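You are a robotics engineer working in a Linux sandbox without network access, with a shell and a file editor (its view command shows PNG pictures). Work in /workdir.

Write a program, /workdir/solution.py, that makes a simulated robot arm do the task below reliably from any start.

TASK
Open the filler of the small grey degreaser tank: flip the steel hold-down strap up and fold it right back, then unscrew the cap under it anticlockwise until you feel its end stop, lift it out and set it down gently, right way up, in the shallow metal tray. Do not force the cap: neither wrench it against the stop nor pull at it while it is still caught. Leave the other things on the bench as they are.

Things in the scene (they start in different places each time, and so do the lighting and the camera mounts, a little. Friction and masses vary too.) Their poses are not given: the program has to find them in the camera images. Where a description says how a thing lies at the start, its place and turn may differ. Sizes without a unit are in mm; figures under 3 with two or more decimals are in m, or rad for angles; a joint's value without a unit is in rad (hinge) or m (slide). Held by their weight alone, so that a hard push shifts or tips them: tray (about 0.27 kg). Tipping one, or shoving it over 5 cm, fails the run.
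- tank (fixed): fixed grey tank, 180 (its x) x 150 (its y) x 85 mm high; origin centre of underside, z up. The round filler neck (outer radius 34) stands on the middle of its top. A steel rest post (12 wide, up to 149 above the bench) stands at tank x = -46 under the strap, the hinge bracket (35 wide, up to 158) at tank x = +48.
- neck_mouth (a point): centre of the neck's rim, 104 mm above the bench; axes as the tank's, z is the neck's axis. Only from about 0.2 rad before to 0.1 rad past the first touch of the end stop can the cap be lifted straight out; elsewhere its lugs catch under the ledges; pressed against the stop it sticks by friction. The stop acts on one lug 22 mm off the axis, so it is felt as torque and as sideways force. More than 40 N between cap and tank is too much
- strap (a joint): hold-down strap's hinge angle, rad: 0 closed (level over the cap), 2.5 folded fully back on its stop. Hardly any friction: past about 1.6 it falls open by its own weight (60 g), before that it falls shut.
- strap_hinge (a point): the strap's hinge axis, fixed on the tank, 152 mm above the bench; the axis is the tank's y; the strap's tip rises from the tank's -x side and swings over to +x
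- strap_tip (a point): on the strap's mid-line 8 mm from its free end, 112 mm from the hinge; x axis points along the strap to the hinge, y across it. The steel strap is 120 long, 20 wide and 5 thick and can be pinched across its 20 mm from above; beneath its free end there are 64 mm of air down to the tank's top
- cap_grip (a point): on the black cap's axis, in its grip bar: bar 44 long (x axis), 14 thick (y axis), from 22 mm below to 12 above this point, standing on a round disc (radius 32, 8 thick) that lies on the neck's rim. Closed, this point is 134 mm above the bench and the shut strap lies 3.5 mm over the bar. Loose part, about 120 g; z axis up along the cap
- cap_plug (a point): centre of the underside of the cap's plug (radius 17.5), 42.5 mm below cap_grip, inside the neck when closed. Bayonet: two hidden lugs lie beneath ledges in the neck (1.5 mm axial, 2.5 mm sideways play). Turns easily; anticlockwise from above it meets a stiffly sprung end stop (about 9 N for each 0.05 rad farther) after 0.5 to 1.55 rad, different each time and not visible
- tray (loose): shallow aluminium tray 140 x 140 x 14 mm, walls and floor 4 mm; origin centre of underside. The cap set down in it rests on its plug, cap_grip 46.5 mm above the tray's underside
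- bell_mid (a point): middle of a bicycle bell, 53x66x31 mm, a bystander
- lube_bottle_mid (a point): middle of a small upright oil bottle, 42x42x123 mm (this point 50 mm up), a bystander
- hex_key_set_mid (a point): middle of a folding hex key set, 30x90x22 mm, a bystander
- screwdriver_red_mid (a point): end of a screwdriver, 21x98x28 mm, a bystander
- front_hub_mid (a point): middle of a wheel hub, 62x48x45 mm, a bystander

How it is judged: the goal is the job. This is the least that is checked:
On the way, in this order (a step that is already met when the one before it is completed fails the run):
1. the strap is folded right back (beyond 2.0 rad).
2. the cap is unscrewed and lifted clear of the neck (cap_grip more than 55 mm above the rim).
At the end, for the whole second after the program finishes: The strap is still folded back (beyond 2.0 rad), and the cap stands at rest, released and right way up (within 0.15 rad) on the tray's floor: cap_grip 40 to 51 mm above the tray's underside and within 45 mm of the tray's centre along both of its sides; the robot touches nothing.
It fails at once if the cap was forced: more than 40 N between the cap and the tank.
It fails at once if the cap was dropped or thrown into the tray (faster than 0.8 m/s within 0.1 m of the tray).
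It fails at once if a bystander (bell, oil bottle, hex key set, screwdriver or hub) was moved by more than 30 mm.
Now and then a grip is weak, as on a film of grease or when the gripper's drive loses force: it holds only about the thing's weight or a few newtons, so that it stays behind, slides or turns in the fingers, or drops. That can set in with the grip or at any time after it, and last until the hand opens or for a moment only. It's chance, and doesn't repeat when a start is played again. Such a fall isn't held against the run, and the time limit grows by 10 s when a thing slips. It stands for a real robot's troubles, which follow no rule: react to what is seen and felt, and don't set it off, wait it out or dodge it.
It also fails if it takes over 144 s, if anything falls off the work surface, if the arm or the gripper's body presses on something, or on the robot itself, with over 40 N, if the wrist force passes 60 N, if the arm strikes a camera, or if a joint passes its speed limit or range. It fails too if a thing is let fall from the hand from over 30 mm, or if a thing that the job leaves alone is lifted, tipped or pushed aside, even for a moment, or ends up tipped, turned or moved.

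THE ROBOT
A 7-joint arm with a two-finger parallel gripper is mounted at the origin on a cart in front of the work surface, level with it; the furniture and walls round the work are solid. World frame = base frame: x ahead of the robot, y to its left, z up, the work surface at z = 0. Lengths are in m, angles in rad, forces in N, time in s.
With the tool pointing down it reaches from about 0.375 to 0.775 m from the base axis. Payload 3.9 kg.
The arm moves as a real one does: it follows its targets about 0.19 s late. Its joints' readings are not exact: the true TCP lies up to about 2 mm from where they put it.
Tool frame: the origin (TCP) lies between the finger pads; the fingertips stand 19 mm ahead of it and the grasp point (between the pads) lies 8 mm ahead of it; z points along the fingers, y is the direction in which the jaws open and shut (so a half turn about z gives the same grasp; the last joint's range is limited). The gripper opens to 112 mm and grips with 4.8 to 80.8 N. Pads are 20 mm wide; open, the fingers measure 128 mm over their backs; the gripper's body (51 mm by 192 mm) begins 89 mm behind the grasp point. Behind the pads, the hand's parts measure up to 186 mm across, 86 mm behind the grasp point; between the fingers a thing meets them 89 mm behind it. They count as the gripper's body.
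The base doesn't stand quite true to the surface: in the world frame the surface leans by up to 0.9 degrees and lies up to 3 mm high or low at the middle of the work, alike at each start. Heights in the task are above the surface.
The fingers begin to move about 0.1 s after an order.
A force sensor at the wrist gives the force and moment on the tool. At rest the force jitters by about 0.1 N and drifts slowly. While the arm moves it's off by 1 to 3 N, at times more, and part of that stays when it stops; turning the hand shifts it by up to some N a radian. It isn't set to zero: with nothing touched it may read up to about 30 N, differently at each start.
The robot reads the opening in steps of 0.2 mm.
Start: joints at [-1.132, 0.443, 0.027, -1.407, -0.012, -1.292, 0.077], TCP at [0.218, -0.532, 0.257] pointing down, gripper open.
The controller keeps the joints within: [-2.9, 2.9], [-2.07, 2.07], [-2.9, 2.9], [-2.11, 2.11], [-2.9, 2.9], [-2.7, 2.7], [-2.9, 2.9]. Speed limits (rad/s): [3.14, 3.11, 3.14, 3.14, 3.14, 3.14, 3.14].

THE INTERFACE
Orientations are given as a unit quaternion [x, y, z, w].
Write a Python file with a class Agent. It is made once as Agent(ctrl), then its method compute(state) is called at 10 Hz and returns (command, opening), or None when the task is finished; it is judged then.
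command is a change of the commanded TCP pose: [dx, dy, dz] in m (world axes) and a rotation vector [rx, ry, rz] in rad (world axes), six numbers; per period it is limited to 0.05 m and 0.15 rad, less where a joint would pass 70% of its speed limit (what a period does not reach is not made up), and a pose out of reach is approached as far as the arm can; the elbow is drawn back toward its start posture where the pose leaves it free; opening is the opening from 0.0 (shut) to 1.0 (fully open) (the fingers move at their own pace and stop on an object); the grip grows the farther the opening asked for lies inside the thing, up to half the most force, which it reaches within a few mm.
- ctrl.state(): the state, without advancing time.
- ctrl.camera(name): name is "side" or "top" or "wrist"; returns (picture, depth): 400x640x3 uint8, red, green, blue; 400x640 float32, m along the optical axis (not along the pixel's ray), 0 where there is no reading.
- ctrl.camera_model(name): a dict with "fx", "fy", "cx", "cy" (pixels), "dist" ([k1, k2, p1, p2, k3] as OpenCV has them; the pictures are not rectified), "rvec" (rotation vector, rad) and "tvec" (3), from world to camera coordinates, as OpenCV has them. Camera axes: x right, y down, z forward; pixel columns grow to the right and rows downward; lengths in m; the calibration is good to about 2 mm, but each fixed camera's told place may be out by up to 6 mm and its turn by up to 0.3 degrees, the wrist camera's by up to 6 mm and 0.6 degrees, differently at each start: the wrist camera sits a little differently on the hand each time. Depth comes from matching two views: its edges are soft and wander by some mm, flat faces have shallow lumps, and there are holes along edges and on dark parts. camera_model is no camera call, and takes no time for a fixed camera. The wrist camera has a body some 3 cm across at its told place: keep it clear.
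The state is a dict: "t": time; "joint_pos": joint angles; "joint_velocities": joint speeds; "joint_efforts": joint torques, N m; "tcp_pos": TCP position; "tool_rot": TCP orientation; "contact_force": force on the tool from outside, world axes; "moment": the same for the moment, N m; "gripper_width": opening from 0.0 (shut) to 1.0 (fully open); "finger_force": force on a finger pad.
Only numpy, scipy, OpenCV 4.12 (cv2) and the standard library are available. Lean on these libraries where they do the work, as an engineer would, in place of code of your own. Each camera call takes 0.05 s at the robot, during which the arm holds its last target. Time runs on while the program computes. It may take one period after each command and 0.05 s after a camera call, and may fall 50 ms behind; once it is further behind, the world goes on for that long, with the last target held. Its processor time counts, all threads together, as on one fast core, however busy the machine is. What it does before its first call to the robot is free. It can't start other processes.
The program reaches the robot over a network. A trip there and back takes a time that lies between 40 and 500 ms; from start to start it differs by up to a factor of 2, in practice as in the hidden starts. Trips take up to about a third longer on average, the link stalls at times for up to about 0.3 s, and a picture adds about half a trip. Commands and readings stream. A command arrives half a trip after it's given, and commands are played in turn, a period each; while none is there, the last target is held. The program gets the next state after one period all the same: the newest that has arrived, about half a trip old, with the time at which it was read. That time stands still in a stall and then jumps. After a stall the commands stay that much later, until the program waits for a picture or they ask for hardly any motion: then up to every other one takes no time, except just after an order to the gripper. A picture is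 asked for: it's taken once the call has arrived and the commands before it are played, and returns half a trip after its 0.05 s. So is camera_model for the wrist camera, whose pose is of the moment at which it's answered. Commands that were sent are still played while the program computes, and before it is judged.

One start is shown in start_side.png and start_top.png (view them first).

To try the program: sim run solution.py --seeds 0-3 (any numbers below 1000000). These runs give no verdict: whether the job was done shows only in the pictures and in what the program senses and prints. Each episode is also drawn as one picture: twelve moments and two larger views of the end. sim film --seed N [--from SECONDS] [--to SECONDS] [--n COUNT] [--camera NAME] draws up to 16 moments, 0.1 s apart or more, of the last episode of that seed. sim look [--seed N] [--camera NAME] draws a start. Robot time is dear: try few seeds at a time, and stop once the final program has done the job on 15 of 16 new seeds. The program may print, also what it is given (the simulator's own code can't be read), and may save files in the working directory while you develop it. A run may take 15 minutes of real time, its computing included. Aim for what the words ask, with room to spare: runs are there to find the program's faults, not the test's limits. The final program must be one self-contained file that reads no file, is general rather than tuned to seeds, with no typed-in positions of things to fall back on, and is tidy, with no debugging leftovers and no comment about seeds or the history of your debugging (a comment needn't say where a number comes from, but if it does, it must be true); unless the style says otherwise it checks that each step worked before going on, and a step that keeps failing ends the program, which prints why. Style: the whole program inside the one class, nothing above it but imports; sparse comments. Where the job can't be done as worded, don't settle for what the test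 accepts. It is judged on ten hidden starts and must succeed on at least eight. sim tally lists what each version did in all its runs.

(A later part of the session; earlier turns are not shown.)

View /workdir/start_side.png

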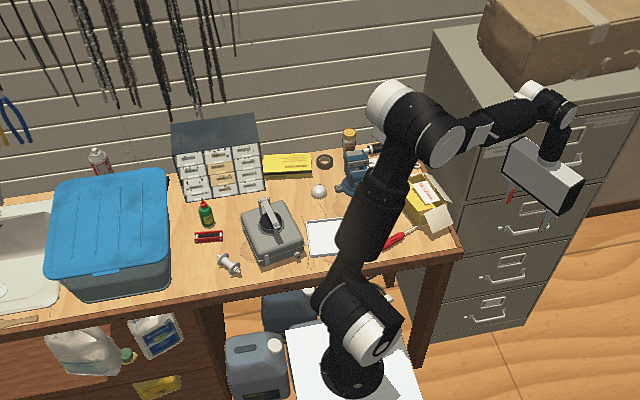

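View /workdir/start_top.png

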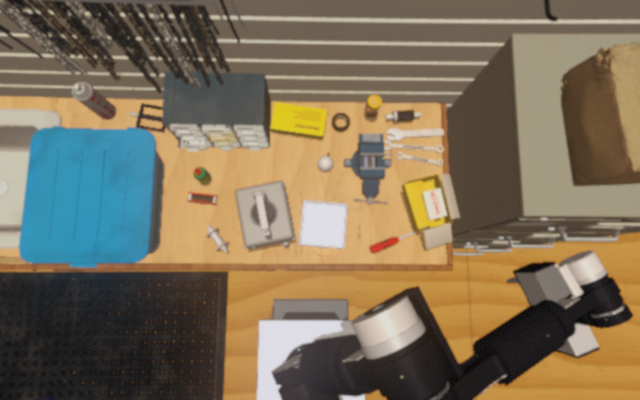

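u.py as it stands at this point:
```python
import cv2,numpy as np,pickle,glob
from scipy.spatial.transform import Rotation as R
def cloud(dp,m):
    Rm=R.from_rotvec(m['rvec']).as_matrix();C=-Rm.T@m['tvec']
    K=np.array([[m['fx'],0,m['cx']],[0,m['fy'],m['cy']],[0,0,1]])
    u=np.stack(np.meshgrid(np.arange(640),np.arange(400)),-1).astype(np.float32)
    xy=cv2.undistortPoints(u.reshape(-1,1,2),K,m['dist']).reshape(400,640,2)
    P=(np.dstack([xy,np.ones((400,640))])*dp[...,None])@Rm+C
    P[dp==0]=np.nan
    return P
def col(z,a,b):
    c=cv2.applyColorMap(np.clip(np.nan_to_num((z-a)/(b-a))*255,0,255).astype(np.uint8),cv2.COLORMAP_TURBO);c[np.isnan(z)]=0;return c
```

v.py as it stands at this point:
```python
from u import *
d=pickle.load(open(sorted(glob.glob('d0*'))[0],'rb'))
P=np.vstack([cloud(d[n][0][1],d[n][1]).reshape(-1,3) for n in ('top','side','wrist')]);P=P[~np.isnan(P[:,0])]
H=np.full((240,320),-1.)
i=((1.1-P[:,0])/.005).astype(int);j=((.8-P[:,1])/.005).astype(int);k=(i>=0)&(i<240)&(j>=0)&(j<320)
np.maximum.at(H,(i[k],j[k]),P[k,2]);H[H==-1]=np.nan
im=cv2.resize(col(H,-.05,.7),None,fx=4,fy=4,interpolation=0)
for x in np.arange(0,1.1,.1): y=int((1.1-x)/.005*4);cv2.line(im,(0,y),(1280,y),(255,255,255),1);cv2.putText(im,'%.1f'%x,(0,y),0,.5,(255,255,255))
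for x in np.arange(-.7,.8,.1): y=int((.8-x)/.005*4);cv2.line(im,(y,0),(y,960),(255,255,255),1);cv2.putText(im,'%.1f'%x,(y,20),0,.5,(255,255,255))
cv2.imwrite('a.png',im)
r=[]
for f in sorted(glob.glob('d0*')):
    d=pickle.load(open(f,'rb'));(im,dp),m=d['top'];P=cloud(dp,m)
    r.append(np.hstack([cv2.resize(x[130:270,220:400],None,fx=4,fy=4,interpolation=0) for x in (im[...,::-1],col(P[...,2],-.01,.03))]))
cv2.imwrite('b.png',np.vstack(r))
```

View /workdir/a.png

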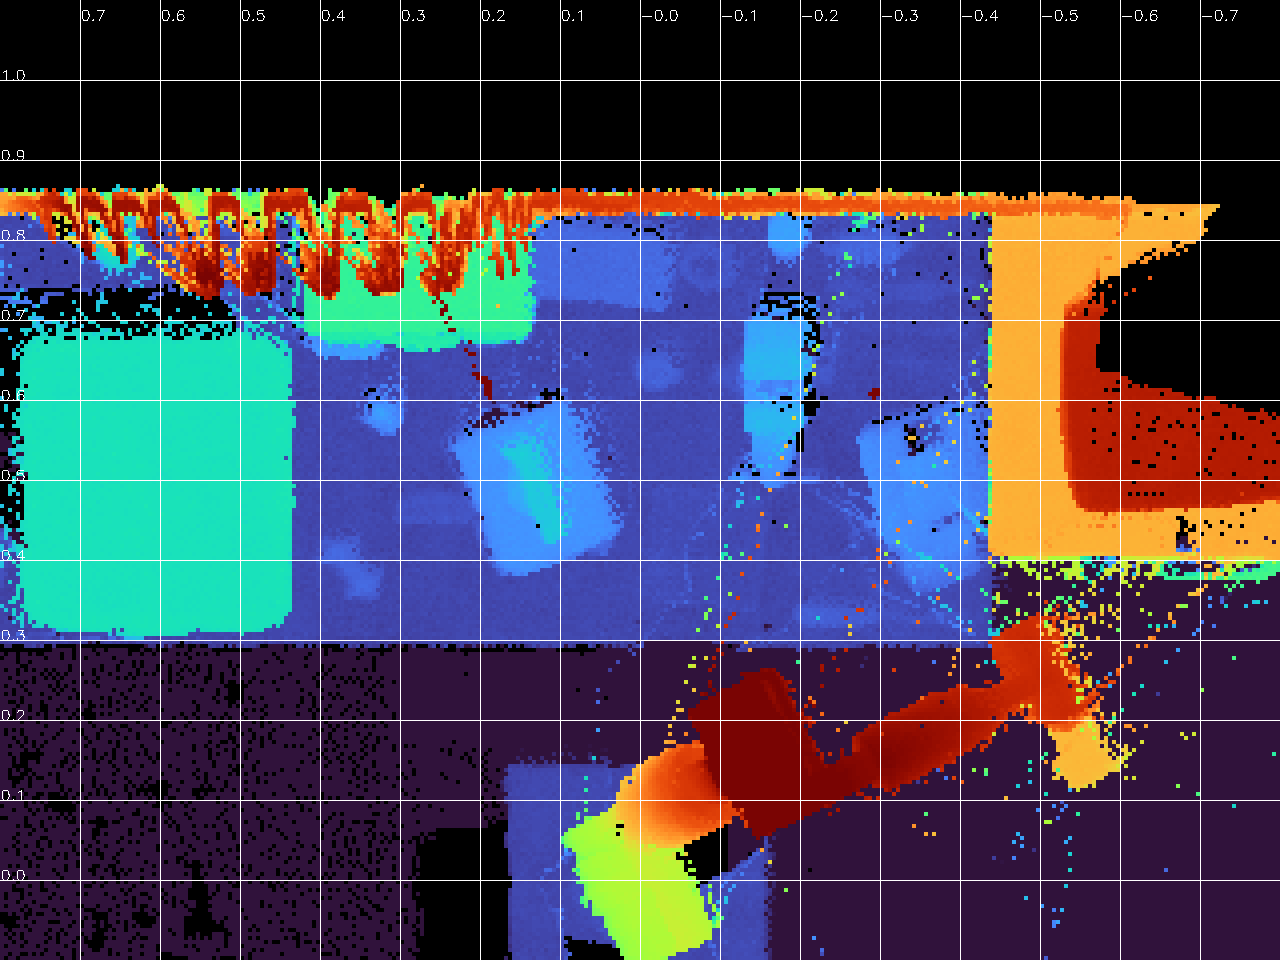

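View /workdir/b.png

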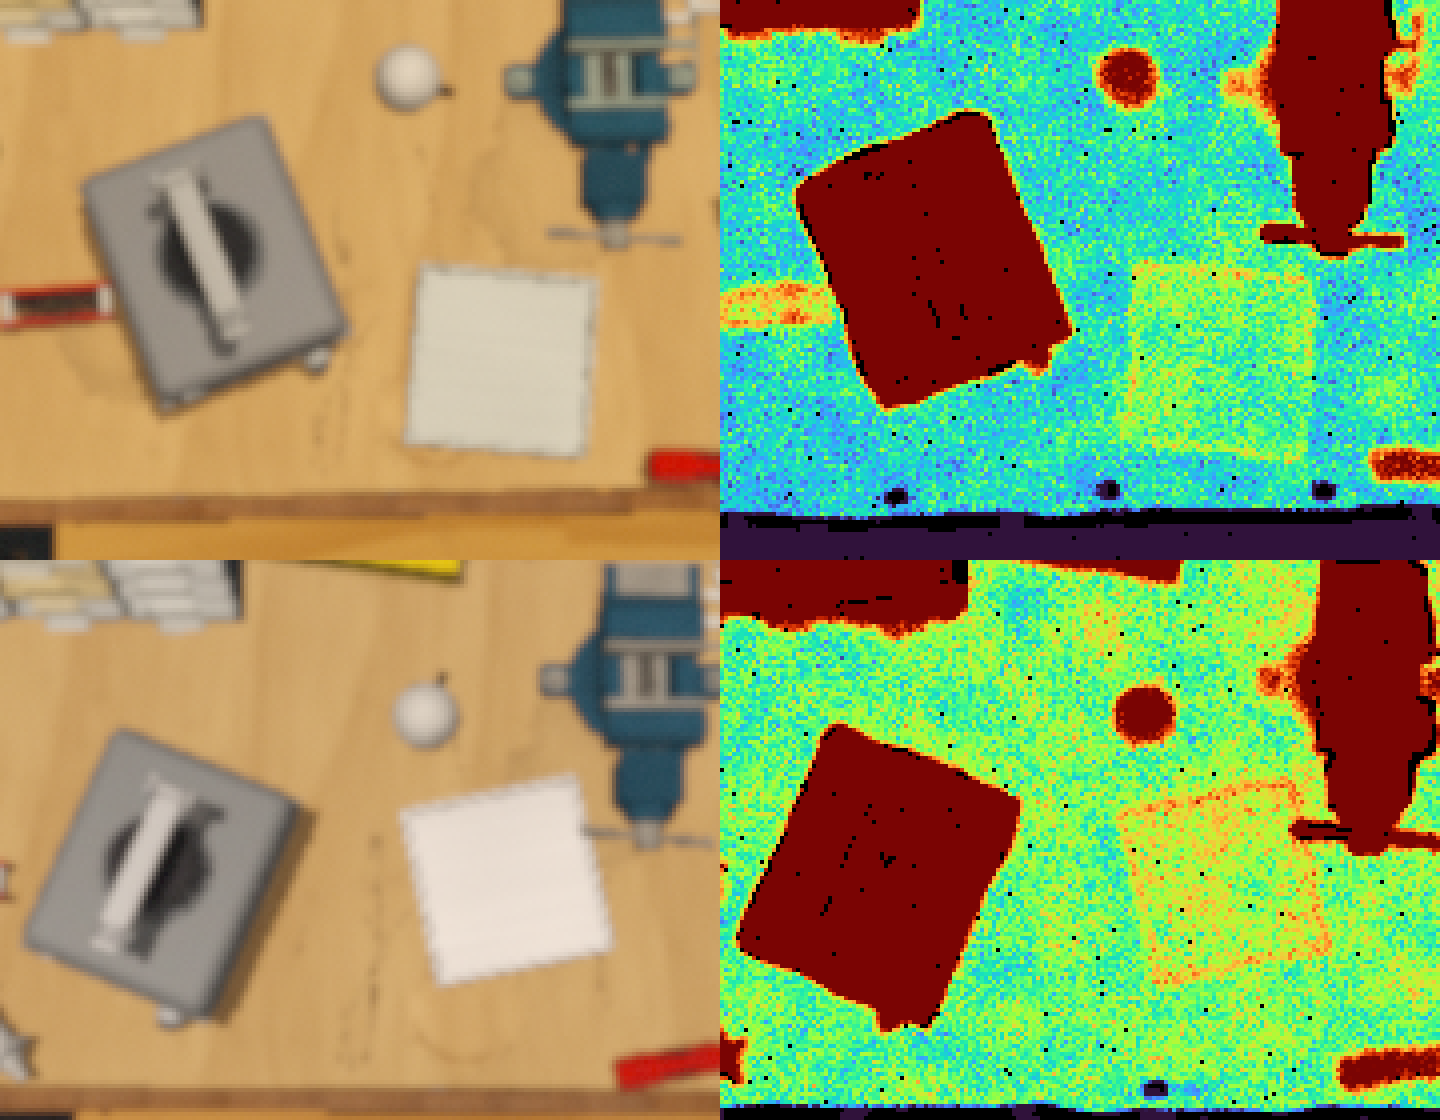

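```bash
cd /workdir; cat > probe1.py <<'E'
import numpy as np, pickle, time, cv2
from scipy.spatial.transform import Rotation as R
class Agent:
    def __init__(s, ctrl):
        s.c=ctrl; s.g=s.run(); s.open=1.; s.log=[]; s.views=[]
    def compute(s, st):
        s.st=st; s.log.append(dict(st,cp=getattr(s,'p',None),cr=getattr(s,'r',None),o=s.open))
        return next(s.g,None)
    def step(s,p,r):
        c=np.r_[p-s.p,(r*s.r.inv()).as_rotvec()]; s.p,s.r=p,r
        return c,s.open
    def move(s,p,r,v=.25,w=.8):
        p0,r0=s.p,s.r; rv=(r*r0.inv()).as_rotvec(); p=np.array(p)
        n=int(15*max(np.linalg.norm(p-p0)/v,np.linalg.norm(rv)/w))+2
        for i in range(1,n+1):
            u=i/n;u=u*u*(3-2*u)
            yield s.step(p0+u*(p-p0),R.from_rotvec(rv*u)*r0)
    def wait(s,n):
        for i in range(n): yield s.step(s.p,s.r)
    def view(s):
        yield from s.wait(8)
        s.views.append((s.c.camera('wrist'),s.c.camera_model('wrist'),s.c.state()))
        print(s.st['t'],s.st['tcp_pos']-s.p,s.st['joint_pos'].round(2),s.st['contact_force'].round(2),s.st['moment'].round(3))
    def run(s):
        s.p=s.st['tcp_pos'];s.r=R.from_quat(s.st['tool_rot'])
        D=lambda a,t=0:R.from_euler('z',a)*R.from_euler('y',t)*R.from_euler('x',np.pi)
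        yield from s.move([.3,-.33,.3],D(-.8))
        yield from s.move([.49,.13,.28],D(0))
        yield from s.view()
        s.open=.4
        yield from s.move([.49,.13,.22],D(0))
        yield from s.view()
        s.open=.12
        yield from s.move([.49,.13,.22],D(1.57))
        yield from s.view()
        s.open=1
        yield from s.move([.49,.13,.22],D(-1.57))
        yield from s.view()
        yield from s.move([.45,-.08,.22],D(0))
        yield from s.view()
        yield from s.move([.38,.08,.25],D(0,.3))
        yield from s.move([.3,.08,.25],D(0,.4))
        yield from s.view()
        pickle.dump((s.log,s.views),open('d1.pkl','wb'))
E
sim run probe1.py --seeds 0
cat > v.py <<'E'
from u import *
log,V=pickle.load(open('d1.pkl','rb'))
cv2.imwrite('a.png',np.vstack([np.hstack([v[0][0][...,::-1],col(cloud(v[0][1],v[1])[...,2],-.01,.2)]) for v in V[:3]]))
cv2.imwrite('b.png',np.vstack([np.hstack([v[0][0][...,::-1],col(cloud(v[0][1],v[1])[...,2],-.01,.2)]) for v in V[3:]]))
E
python3 v.py
```

View /workdir/a.png

View /workdir/b.png

```text
seed 0: ran (30.57 s)
  peaks (forces smoothed over 0.04 s; joint_speed as a share of its limit): {'wrist_N': 1.17, 'joint_speed': 0.3}
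  printed:
    5.2417 [ 0.00042752 -0.0012302   0.00085855] [ 0.12  0.25  0.27 -1.62 -0.07 -1.28  0.41] [  4.07   9.6  -17.11] [ 0.179 -0.09  -0.013]
    7.3583 [-0.00021912 -0.0004236   0.00079126] [ 0.22  0.31  0.14 -1.7  -0.05 -1.13  0.38] [  4.35   9.85 -17.22] [ 0.173 -0.104 -0.021]
    12.0583 [-0.00052206 -0.00095226  0.00042616] [ 0.22  0.31  0.14 -1.7  -0.05 -1.13 -1.19] [  4.74   8.56 -17.67] [ 0.244 -0.328 -0.096]
    19.65 [-0.00044289 -0.00046616  0.00066193] [ 0.51  0.39 -0.24 -1.62  0.1  -1.15  1.82] [  5.84  10.7  -16.98] [ 0.411 -0.054  0.103]
    24.3583 [-3.72237943e-05 -2.16596076e-04  8.78196496e-04] [-0.06  0.25 -0.04 -1.8   0.01 -1.1  -0.1 ] [  4.32   9.81 -17.07] [ 0.172 -0.102 -0.028]
    27.95 [ 0.00059528 -0.00026855  0.0007624 ] [ 0.26  0.19  0.02 -1.84  0.1  -1.5   0.25] [  3.94   9.87 -16.72] [ 0.169 -0.731 -0.142]
seed 0 drawn, picture: /workdir/pics/film_3_0.png
1 run
```

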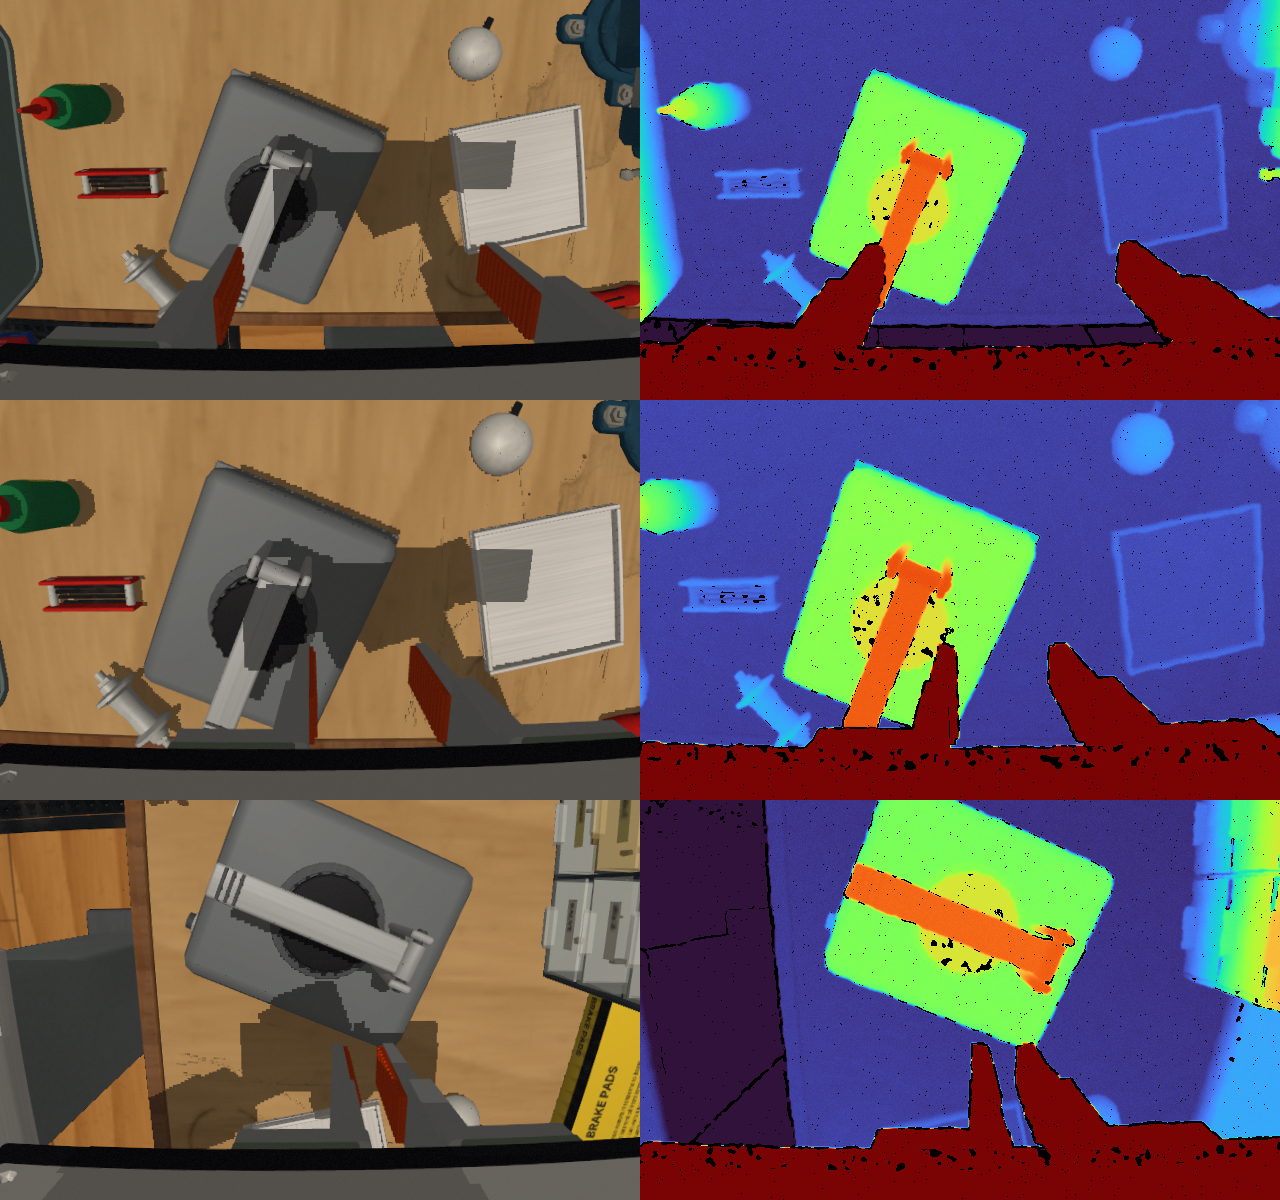

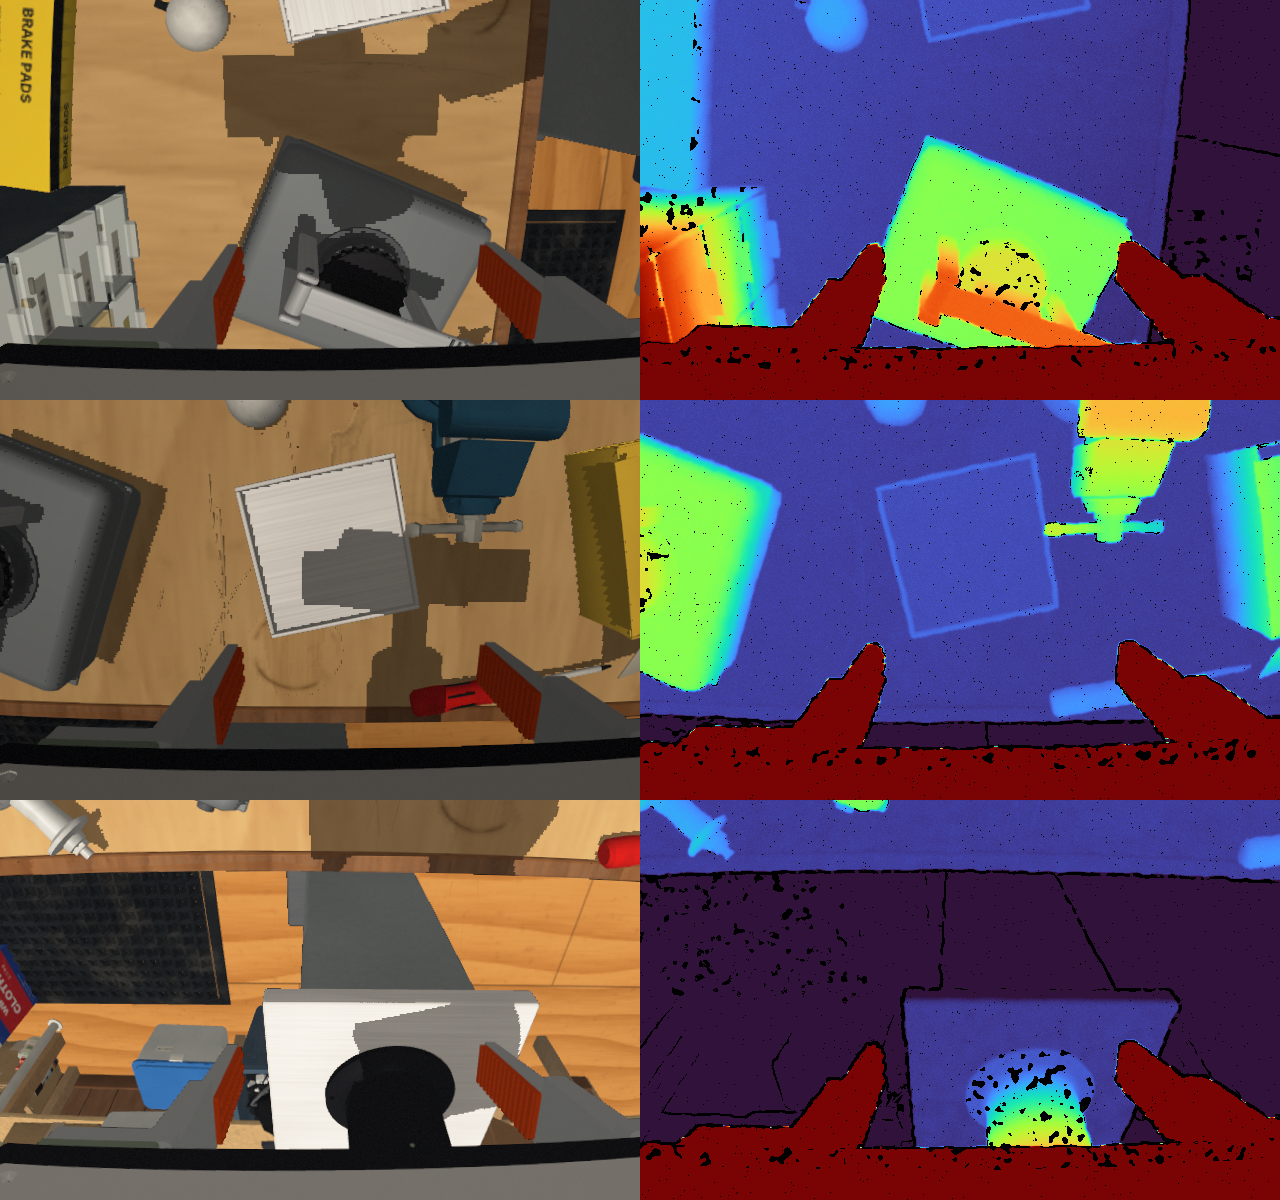

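```bash
cd /workdir; cat > v.py <<'E'
from u import *
log,V=pickle.load(open('d1.pkl','rb'))
W=[(pickle.load(open(f,'rb'))) for f in sorted(glob.glob('d0*'))]
W=[(d['wrist'][0],d['wrist'][1],d['st']) for d in W]+[V[0],V[1]]
rows=[]
for (im,dp),m,st in W:
    P=cloud(dp,m);T=R.from_quat(st['tool_rot']).as_matrix();Q=(P-st['tcp_pos'])@T
    k=(Q[...,2]<.04)&(Q[...,2]>-.07)&(abs(Q[...,0])<.04)&(abs(Q[...,1])<.09)
    q=Q[k]*1000;c=im[k][:,::-1]
    A=np.full((440,720+320,3),255,np.uint8)
    for g in range(0,1040,40):A[:,g]=200
    for g in range(0,440,40):A[g]=200
    A[280]=0;A[:,360]=0;A[:,880]=0
    A[((q[:,2]+70)*4).astype(int),((q[:,1]+90)*4).astype(int)]=c
    A[((q[:,2]+70)*4).astype(int),((q[:,0]+40)*4+720).astype(int)]=c
    rows.append(np.hstack([A,cv2.resize(im[230:340,190:270,::-1],None,fx=4,fy=4,interpolation=0),cv2.resize(im[230:340,470:550,::-1],None,fx=4,fy=4,interpolation=0)]))
cv2.imwrite('a.png',np.vstack(rows))
for (im,dp),m,st in V[:5]:
    P=cloud(dp,m).reshape(-1,3);P=P[~np.isnan(P[:,0])]
    b=P[(abs(P[:,2])<.02)&(P[:,0]>.32)]
    for t in (.02,.008,.003,.002):
        A=np.c_[b[:,:2]-[.48,.17],np.ones(len(b))];c=np.linalg.lstsq(A,b[:,2],rcond=None)[0];e=b[:,2]-A@c;b=b[abs(e)<t]
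    s=P[(abs(P[:,2]-c[2]-.085)<.005)&(np.linalg.norm(P[:,:2]-[.48,.17],axis=1)<.15)]
    r=cv2.minAreaRect((s[:,:2]*1000).astype(np.float32))
    s2=P[(abs(P[:,2]-c[2]-.155)<.005)&(np.linalg.norm(P[:,:2]-[.48,.17],axis=1)<.15)]
    print(c.round(4),e.std().round(4),np.median(s[:,2]),np.median(s2[:,2]) if len(s2) else 0,r)
E
python3 v.py
cat > kin.py <<'E'
from u import *
from scipy.optimize import least_squares
log,V=pickle.load(open('d1.pkl','rb'))
q=np.array([l['joint_pos'] for l in log]);p=np.array([l['tcp_pos'] for l in log]);r=R.from_quat([l['tool_rot'] for l in log])
import itertools
for sg in itertools.product((1,-1),repeat=3):
    Rr=R.identity()
    for i,a in enumerate('zyzyzyz'): Rr=Rr*R.from_euler(a,q[:,i]*(sg[i//2] if a=='y' else 1))
    e=Rr.inv()*r;print(sg,(e*e[0].inv()).magnitude().max(),e[0].as_rotvec())
E
python3 kin.py
```

View /workdir/a.png

```text
[0.0036 0.0005 0.0023] 0.0012 0.08706517236824293 0.15682682758758948 ((459.91741943359375, 195.7393798828125), (144.61753845214844, 207.3260498046875), 67.66087341308594)
[0.0067 0.0003 0.0037] 0.0012 0.0884763380652181 0.15809674471820642 ((455.3987121582031, 165.46510314941406), (205.52520751953125, 197.12667846679688), 68.04788208007812)
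[-0.006  -0.01    0.0004] 0.0008 0.0852419329169529 0.15493267764461 ((470.91986083984375, 170.63787841796875), (176.43771362304688, 175.084716796875), 67.39571380615234)
[ 0.0158 -0.0079  0.0018] 0.0009 0.08688332449791336 0.15629608144136745 ((496.96185302734375, 187.04556274414062), (150.25230407714844, 207.57931518554688), 67.61651611328125)
[0.0043 0.0018 0.0039] 0.0012 0.08846489127495266 0 ((447.0995178222656, 168.61203002929688), (88.52671813964844, 212.7410125732422), 68.55077362060547)
(1, 1, 1) 1.4303703072497491 [-1.34252501  0.06597272  2.83952084]
(1, 1, -1) 3.1058308655193727 [ 3.06905606 -0.22653738  0.50542523]
(1, -1, 1) 3.141034595793138 [ 3.01100212 -0.23235111  0.86572721]
(1, -1, -1) 7.659271007872678e-16 [-1.79672913e-17  3.09275839e-16  3.14159265e+00]
(-1, 1, 1) 0.7921777344565312 [4.44365747e-03 1.97435115e-04 3.14158950e+00]
(-1, 1, -1) 3.141127017120193 [-3.00945875  0.23238089  0.86987939]
(-1, -1, 1) 3.1064045230813426 [-3.06801782  0.2264948   0.50969871]
(-1, -1, -1) 1.4382269531024474 [-1.34649157  0.06579183 -2.83752102]
```

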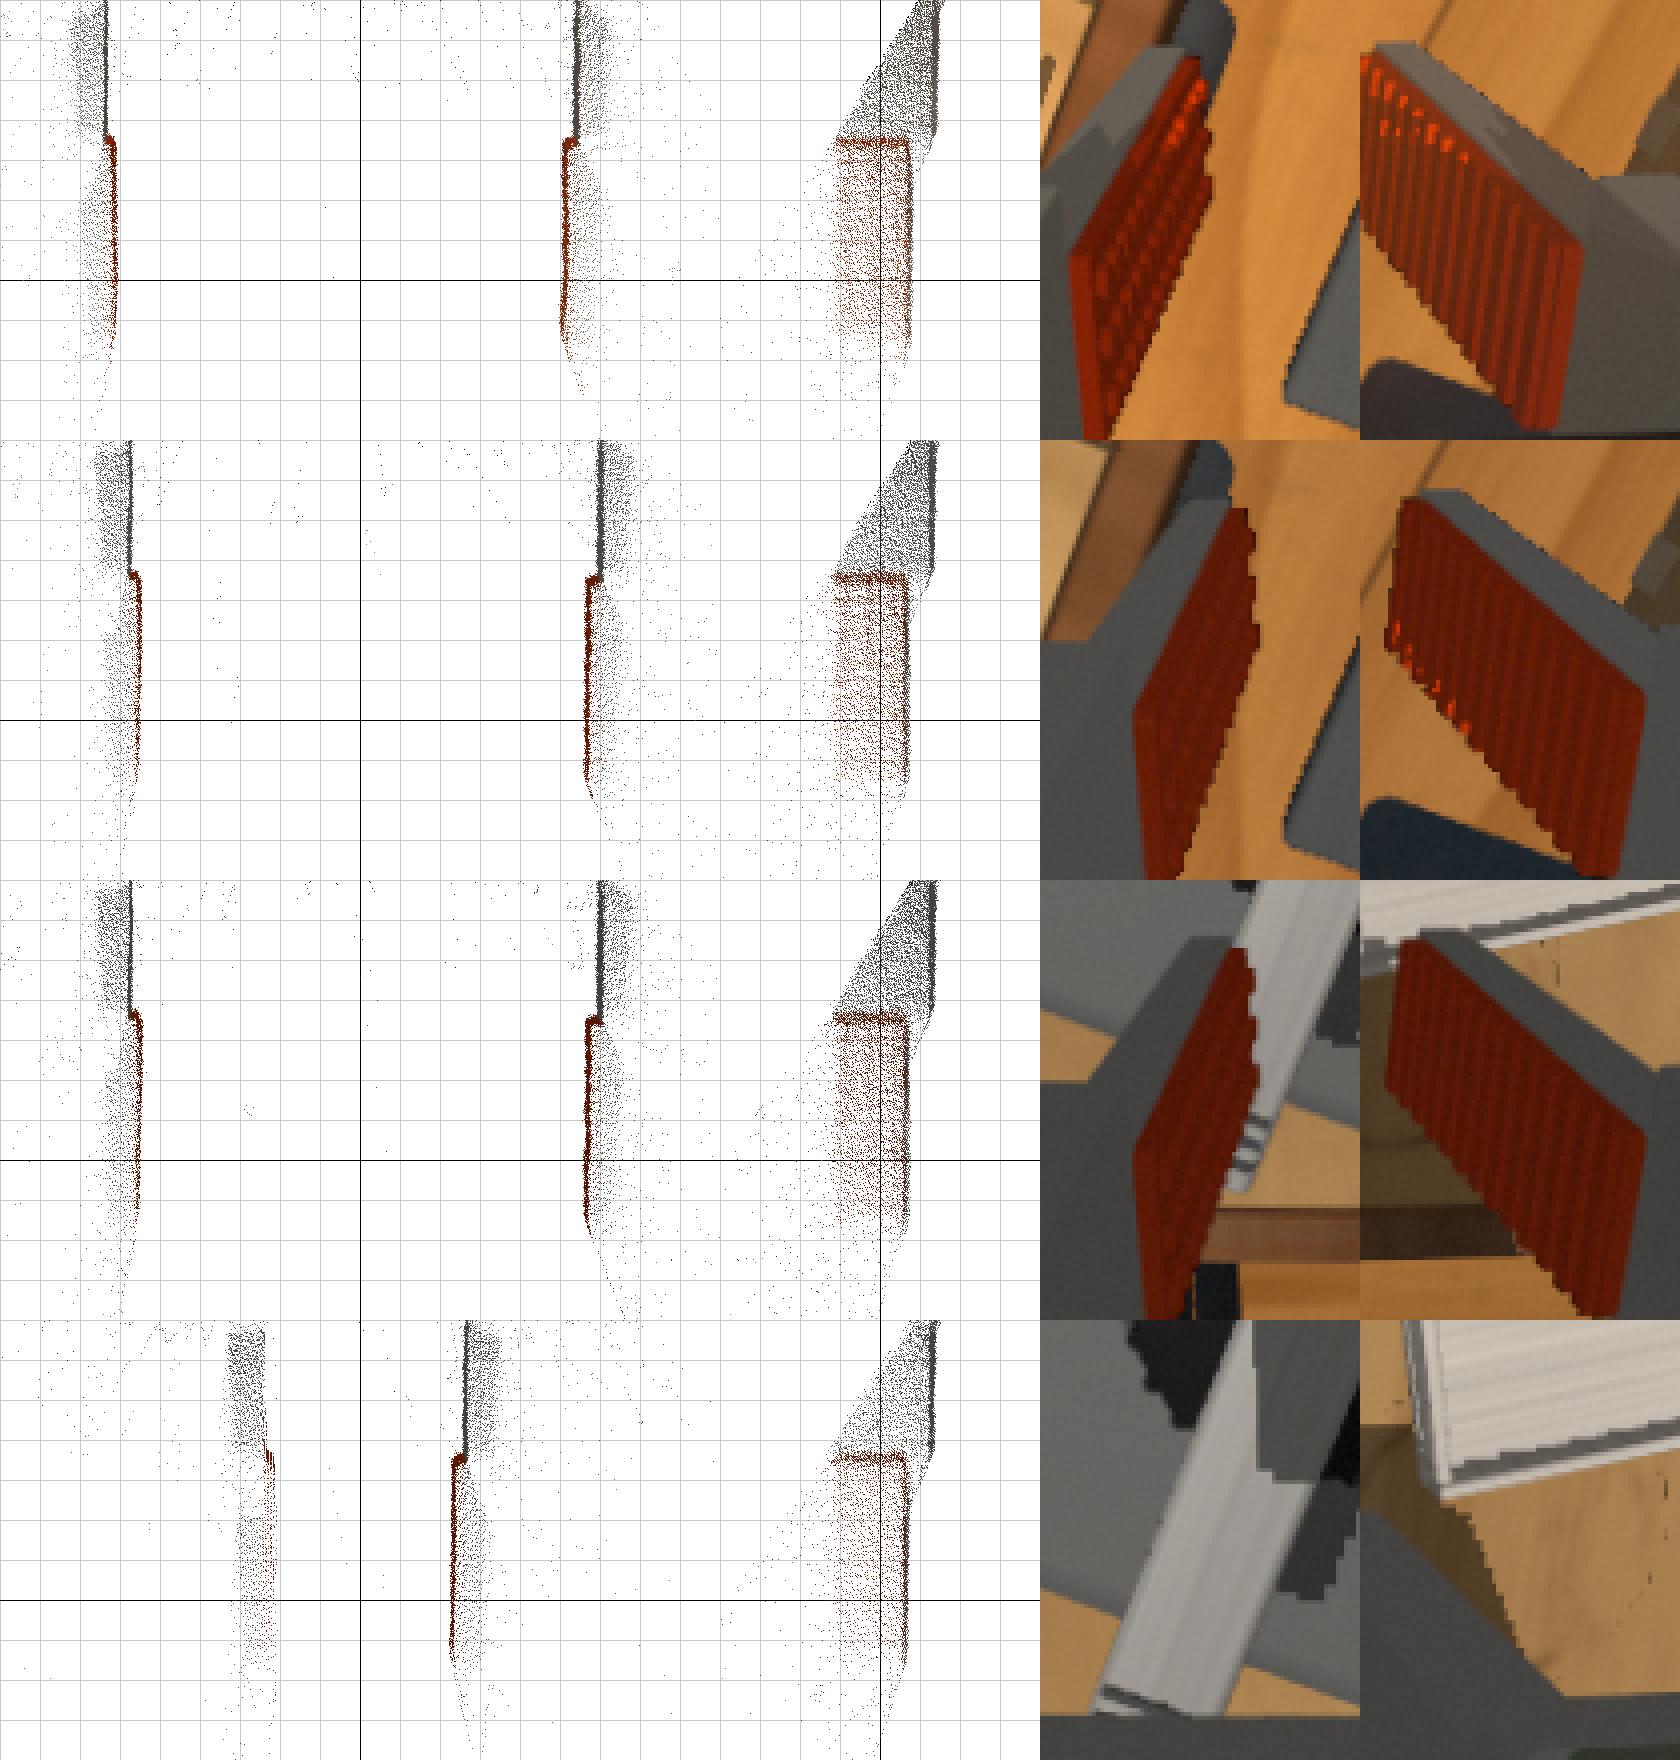

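```bash
cd /workdir; cat > kin.py <<'E'
from u import *
log,V=pickle.load(open('d1.pkl','rb'))
q=np.array([l['joint_pos'] for l in log]);p=np.array([l['tcp_pos'] for l in log])
Rr=R.identity();M=[]
for i,a in enumerate('zyzyzyz'):
    Rr=Rr*R.from_euler(a,q[:,i]*((1,-1,-1)[i//2] if a=='y' else 1));M.append(Rr.as_matrix())
A=np.concatenate([M[0][:,:,[0,2]],M[2][:,:,[0,2]],M[1][:,:,[0,1]],M[4][:,:,[0,2]],M[3][:,:,[0]],M[5]],2).reshape(len(q)*3,-1)
c=np.linalg.lstsq(A,p.ravel(),rcond=None)[0];print(c.round(4),abs(A@c-p.ravel()).max())
for l in log[1:75:2]: print(round(l['t'],3),(l['cp']*1000).round(1),(l['tcp_pos']*1000).round(1),l['contact_force'].round(1),l['moment'].round(3),round(l['gripper_width'],3),l['o'])
E
python3 kin.py
```

View /workdir/pics/film_3_0.png

```text
[ 0.039   0.2794  0.0253  0.4582 -0.0378  0.067   0.0008  0.3786  0.005
  0.0147 -0.1057  0.3295] 0.005389790218232993
0.0 [ 219.5 -529.   257.4] [ 218.4 -531.5  256.8] [  5.4  10.2 -17.1] [ 0.325 -0.021  0.088] 1.0 1.0
0.15 [ 226.9 -510.6  261.3] [ 218.4 -531.5  256.8] [  5.4  10.3 -17.2] [ 0.322 -0.039  0.096] 1.0 1.0
0.35 [ 239.6 -479.3  268. ] [ 218.3 -531.3  256.7] [  5.5  10.1 -16.9] [ 0.273 -0.018  0.096] 1.0 1.0
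0.558 [ 255.1 -440.8  276.3] [ 221.9 -517.7  259. ] [  4.4  10.5 -18.1] [0.271 0.025 0.085] 1.0 1.0
0.758 [ 271.3 -400.9  284.8] [ 235.1 -490.1  266.3] [  3.3   8.8 -16.6] [0.294 0.004 0.078] 1.0 1.0
0.95 [ 285.7 -365.3  292.4] [ 250.  -455.4  274.2] [  4.5   9.4 -18. ] [0.293 0.004 0.071] 1.0 1.0
1.158 [ 296.  -339.8  297.9] [ 266.6 -415.7  283.1] [  5.4  10.8 -17. ] [ 0.324 -0.018  0.078] 1.0 1.0
1.342 [ 300. -330.  300.] [ 279.7 -385.6  289.4] [  4.5  10.6 -18.5] [ 0.272 -0.031  0.073] 1.0 1.0
1.558 [ 302.3 -324.5  299.8] [ 292.1 -352.3  296.3] [  4.3  11.2 -17. ] [ 0.322 -0.017  0.072] 1.0 1.0
1.758 [ 308.7 -309.   299.1] [ 298.6 -335.2  300. ] [  4.9  11.1 -18. ] [ 0.312 -0.018  0.087] 1.0 1.0
1.95 [ 318.6 -285.   298. ] [ 302.3 -328.   300.3] [  5.7  10.5 -17.7] [ 0.284 -0.04   0.064] 1.0 1.0
2.15 [ 331.4 -253.9  296.7] [ 304.9 -317.   299.8] [  4.3  10.6 -17.7] [ 0.248 -0.009  0.063] 1.0 1.0
2.35 [ 346.6 -217.3  295.1] [ 311.3 -298.3  299.2] [  4.6   9.7 -17.9] [0.201 0.012 0.045] 1.0 1.0
2.558 [ 363.4 -176.6  293.3] [ 324.9 -269.1  298.1] [  4.7  10.1 -16.9] [ 0.242 -0.028  0.05 ] 1.0 1.0
2.758 [ 381.3 -133.3  291.4] [ 339.3 -235.   296.7] [  5.7  11.4 -18.4] [ 0.245 -0.028  0.051] 1.0 1.0
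2.958 [399.6 -88.9 289.5] [ 355.4 -196.5  295. ] [  4.2  10.1 -16.7] [ 0.241 -0.03   0.058] 1.0 1.0
3.15 [417.8 -44.8 287.6] [ 372.  -156.4  293.4] [  4.9  10.4 -17.7] [ 0.238 -0.019  0.034] 1.0 1.0
3.358 [435.2  -2.7 285.8] [ 390.8 -110.2  292.1] [  4.4   8.9 -17.9] [ 0.204 -0.04   0.028] 1.0 1.0
3.558 [451.3  36.2 284.1] [405.8 -64.4 290.5] [  5.    8.7 -18.1] [ 0.212 -0.032  0.019] 1.0 1.0
3.758 [465.3  70.2 282.6] [423.3 -21.9 288.8] [  5.    9.9 -16.4] [ 0.209 -0.07   0.006] 1.0 1.0
3.958 [476.8  98.  281.4] [440.1  18.3 287.1] [  4.   10.9 -17.6] [ 0.202 -0.063  0.012] 1.0 1.0
4.158 [485.  117.9 280.5] [456.1  54.9 285.7] [  4.5   8.4 -17.8] [ 0.206 -0.075  0.004] 1.0 1.0
4.358 [489.4 128.6 280.1] [469.5  85.4 284.5] [  4.    9.9 -17.9] [ 0.18  -0.079  0.003] 1.0 1.0
4.533 [490. 130. 280.] [479.4 106.4 282.4] [  4.8  10.7 -17.8] [ 0.188 -0.108 -0.011] 1.0 1.0
4.758 [490. 130. 280.] [486.9 125.8 280.8] [  4.3   9.8 -17.5] [ 0.213 -0.117 -0.019] 1.0 1.0
4.95 [490. 130. 280.] [489.6 129.  280.6] [  4.2  10.2 -17.6] [ 0.197 -0.099 -0.015] 1.0 1.0
5.158 [490. 130. 280.] [490.6 128.3 280.9] [  3.8   9.5 -17.6] [ 0.157 -0.092 -0.006] 1.0 1.0
6.142 [490.  130.  273.8] [490.1 129.7 280.6] [  4.2  10.  -17.4] [ 0.182 -0.104 -0.012] 1.0 0.4
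6.35 [490.  130.  241.1] [490.1 129.6 280.6] [  4.3  10.  -17.4] [ 0.178 -0.111 -0.004] 1.0 0.4
6.558 [490. 130. 220.] [490.9 129.8 278.7] [  3.2   9.2 -16.2] [ 0.192 -0.106 -0.005] 0.924 0.4
6.758 [490. 130. 220.] [490.9 129.8 254.4] [  3.7   9.6 -17.1] [ 0.173 -0.08  -0.017] 0.705 0.4
6.958 [490. 130. 220.] [490.5 129.7 229.3] [  3.7   9.6 -17.7] [ 0.183 -0.092 -0.012] 0.482 0.4
7.15 [490. 130. 220.] [490.2 129.8 221.9] [  4.1  10.3 -16.9] [ 0.19  -0.102 -0.013] 0.401 0.4
7.358 [490. 130. 220.] [489.8 129.6 220.8] [  4.4   9.8 -17.2] [ 0.173 -0.104 -0.021] 0.399 0.4
8.358 [490. 130. 220.] [490.  129.6 220.6] [  4.3   9.8 -17.1] [ 0.186 -0.099 -0.013] 0.399 0.12
8.558 [490. 130. 220.] [490.1 129.6 220.6] [  4.3  10.  -17. ] [ 0.179 -0.105 -0.021] 0.399 0.12
8.75 [490. 130. 220.] [490.1 129.7 220.6] [  4.5  10.1 -17.2] [ 0.18  -0.113 -0.024] 0.225 0.12
```

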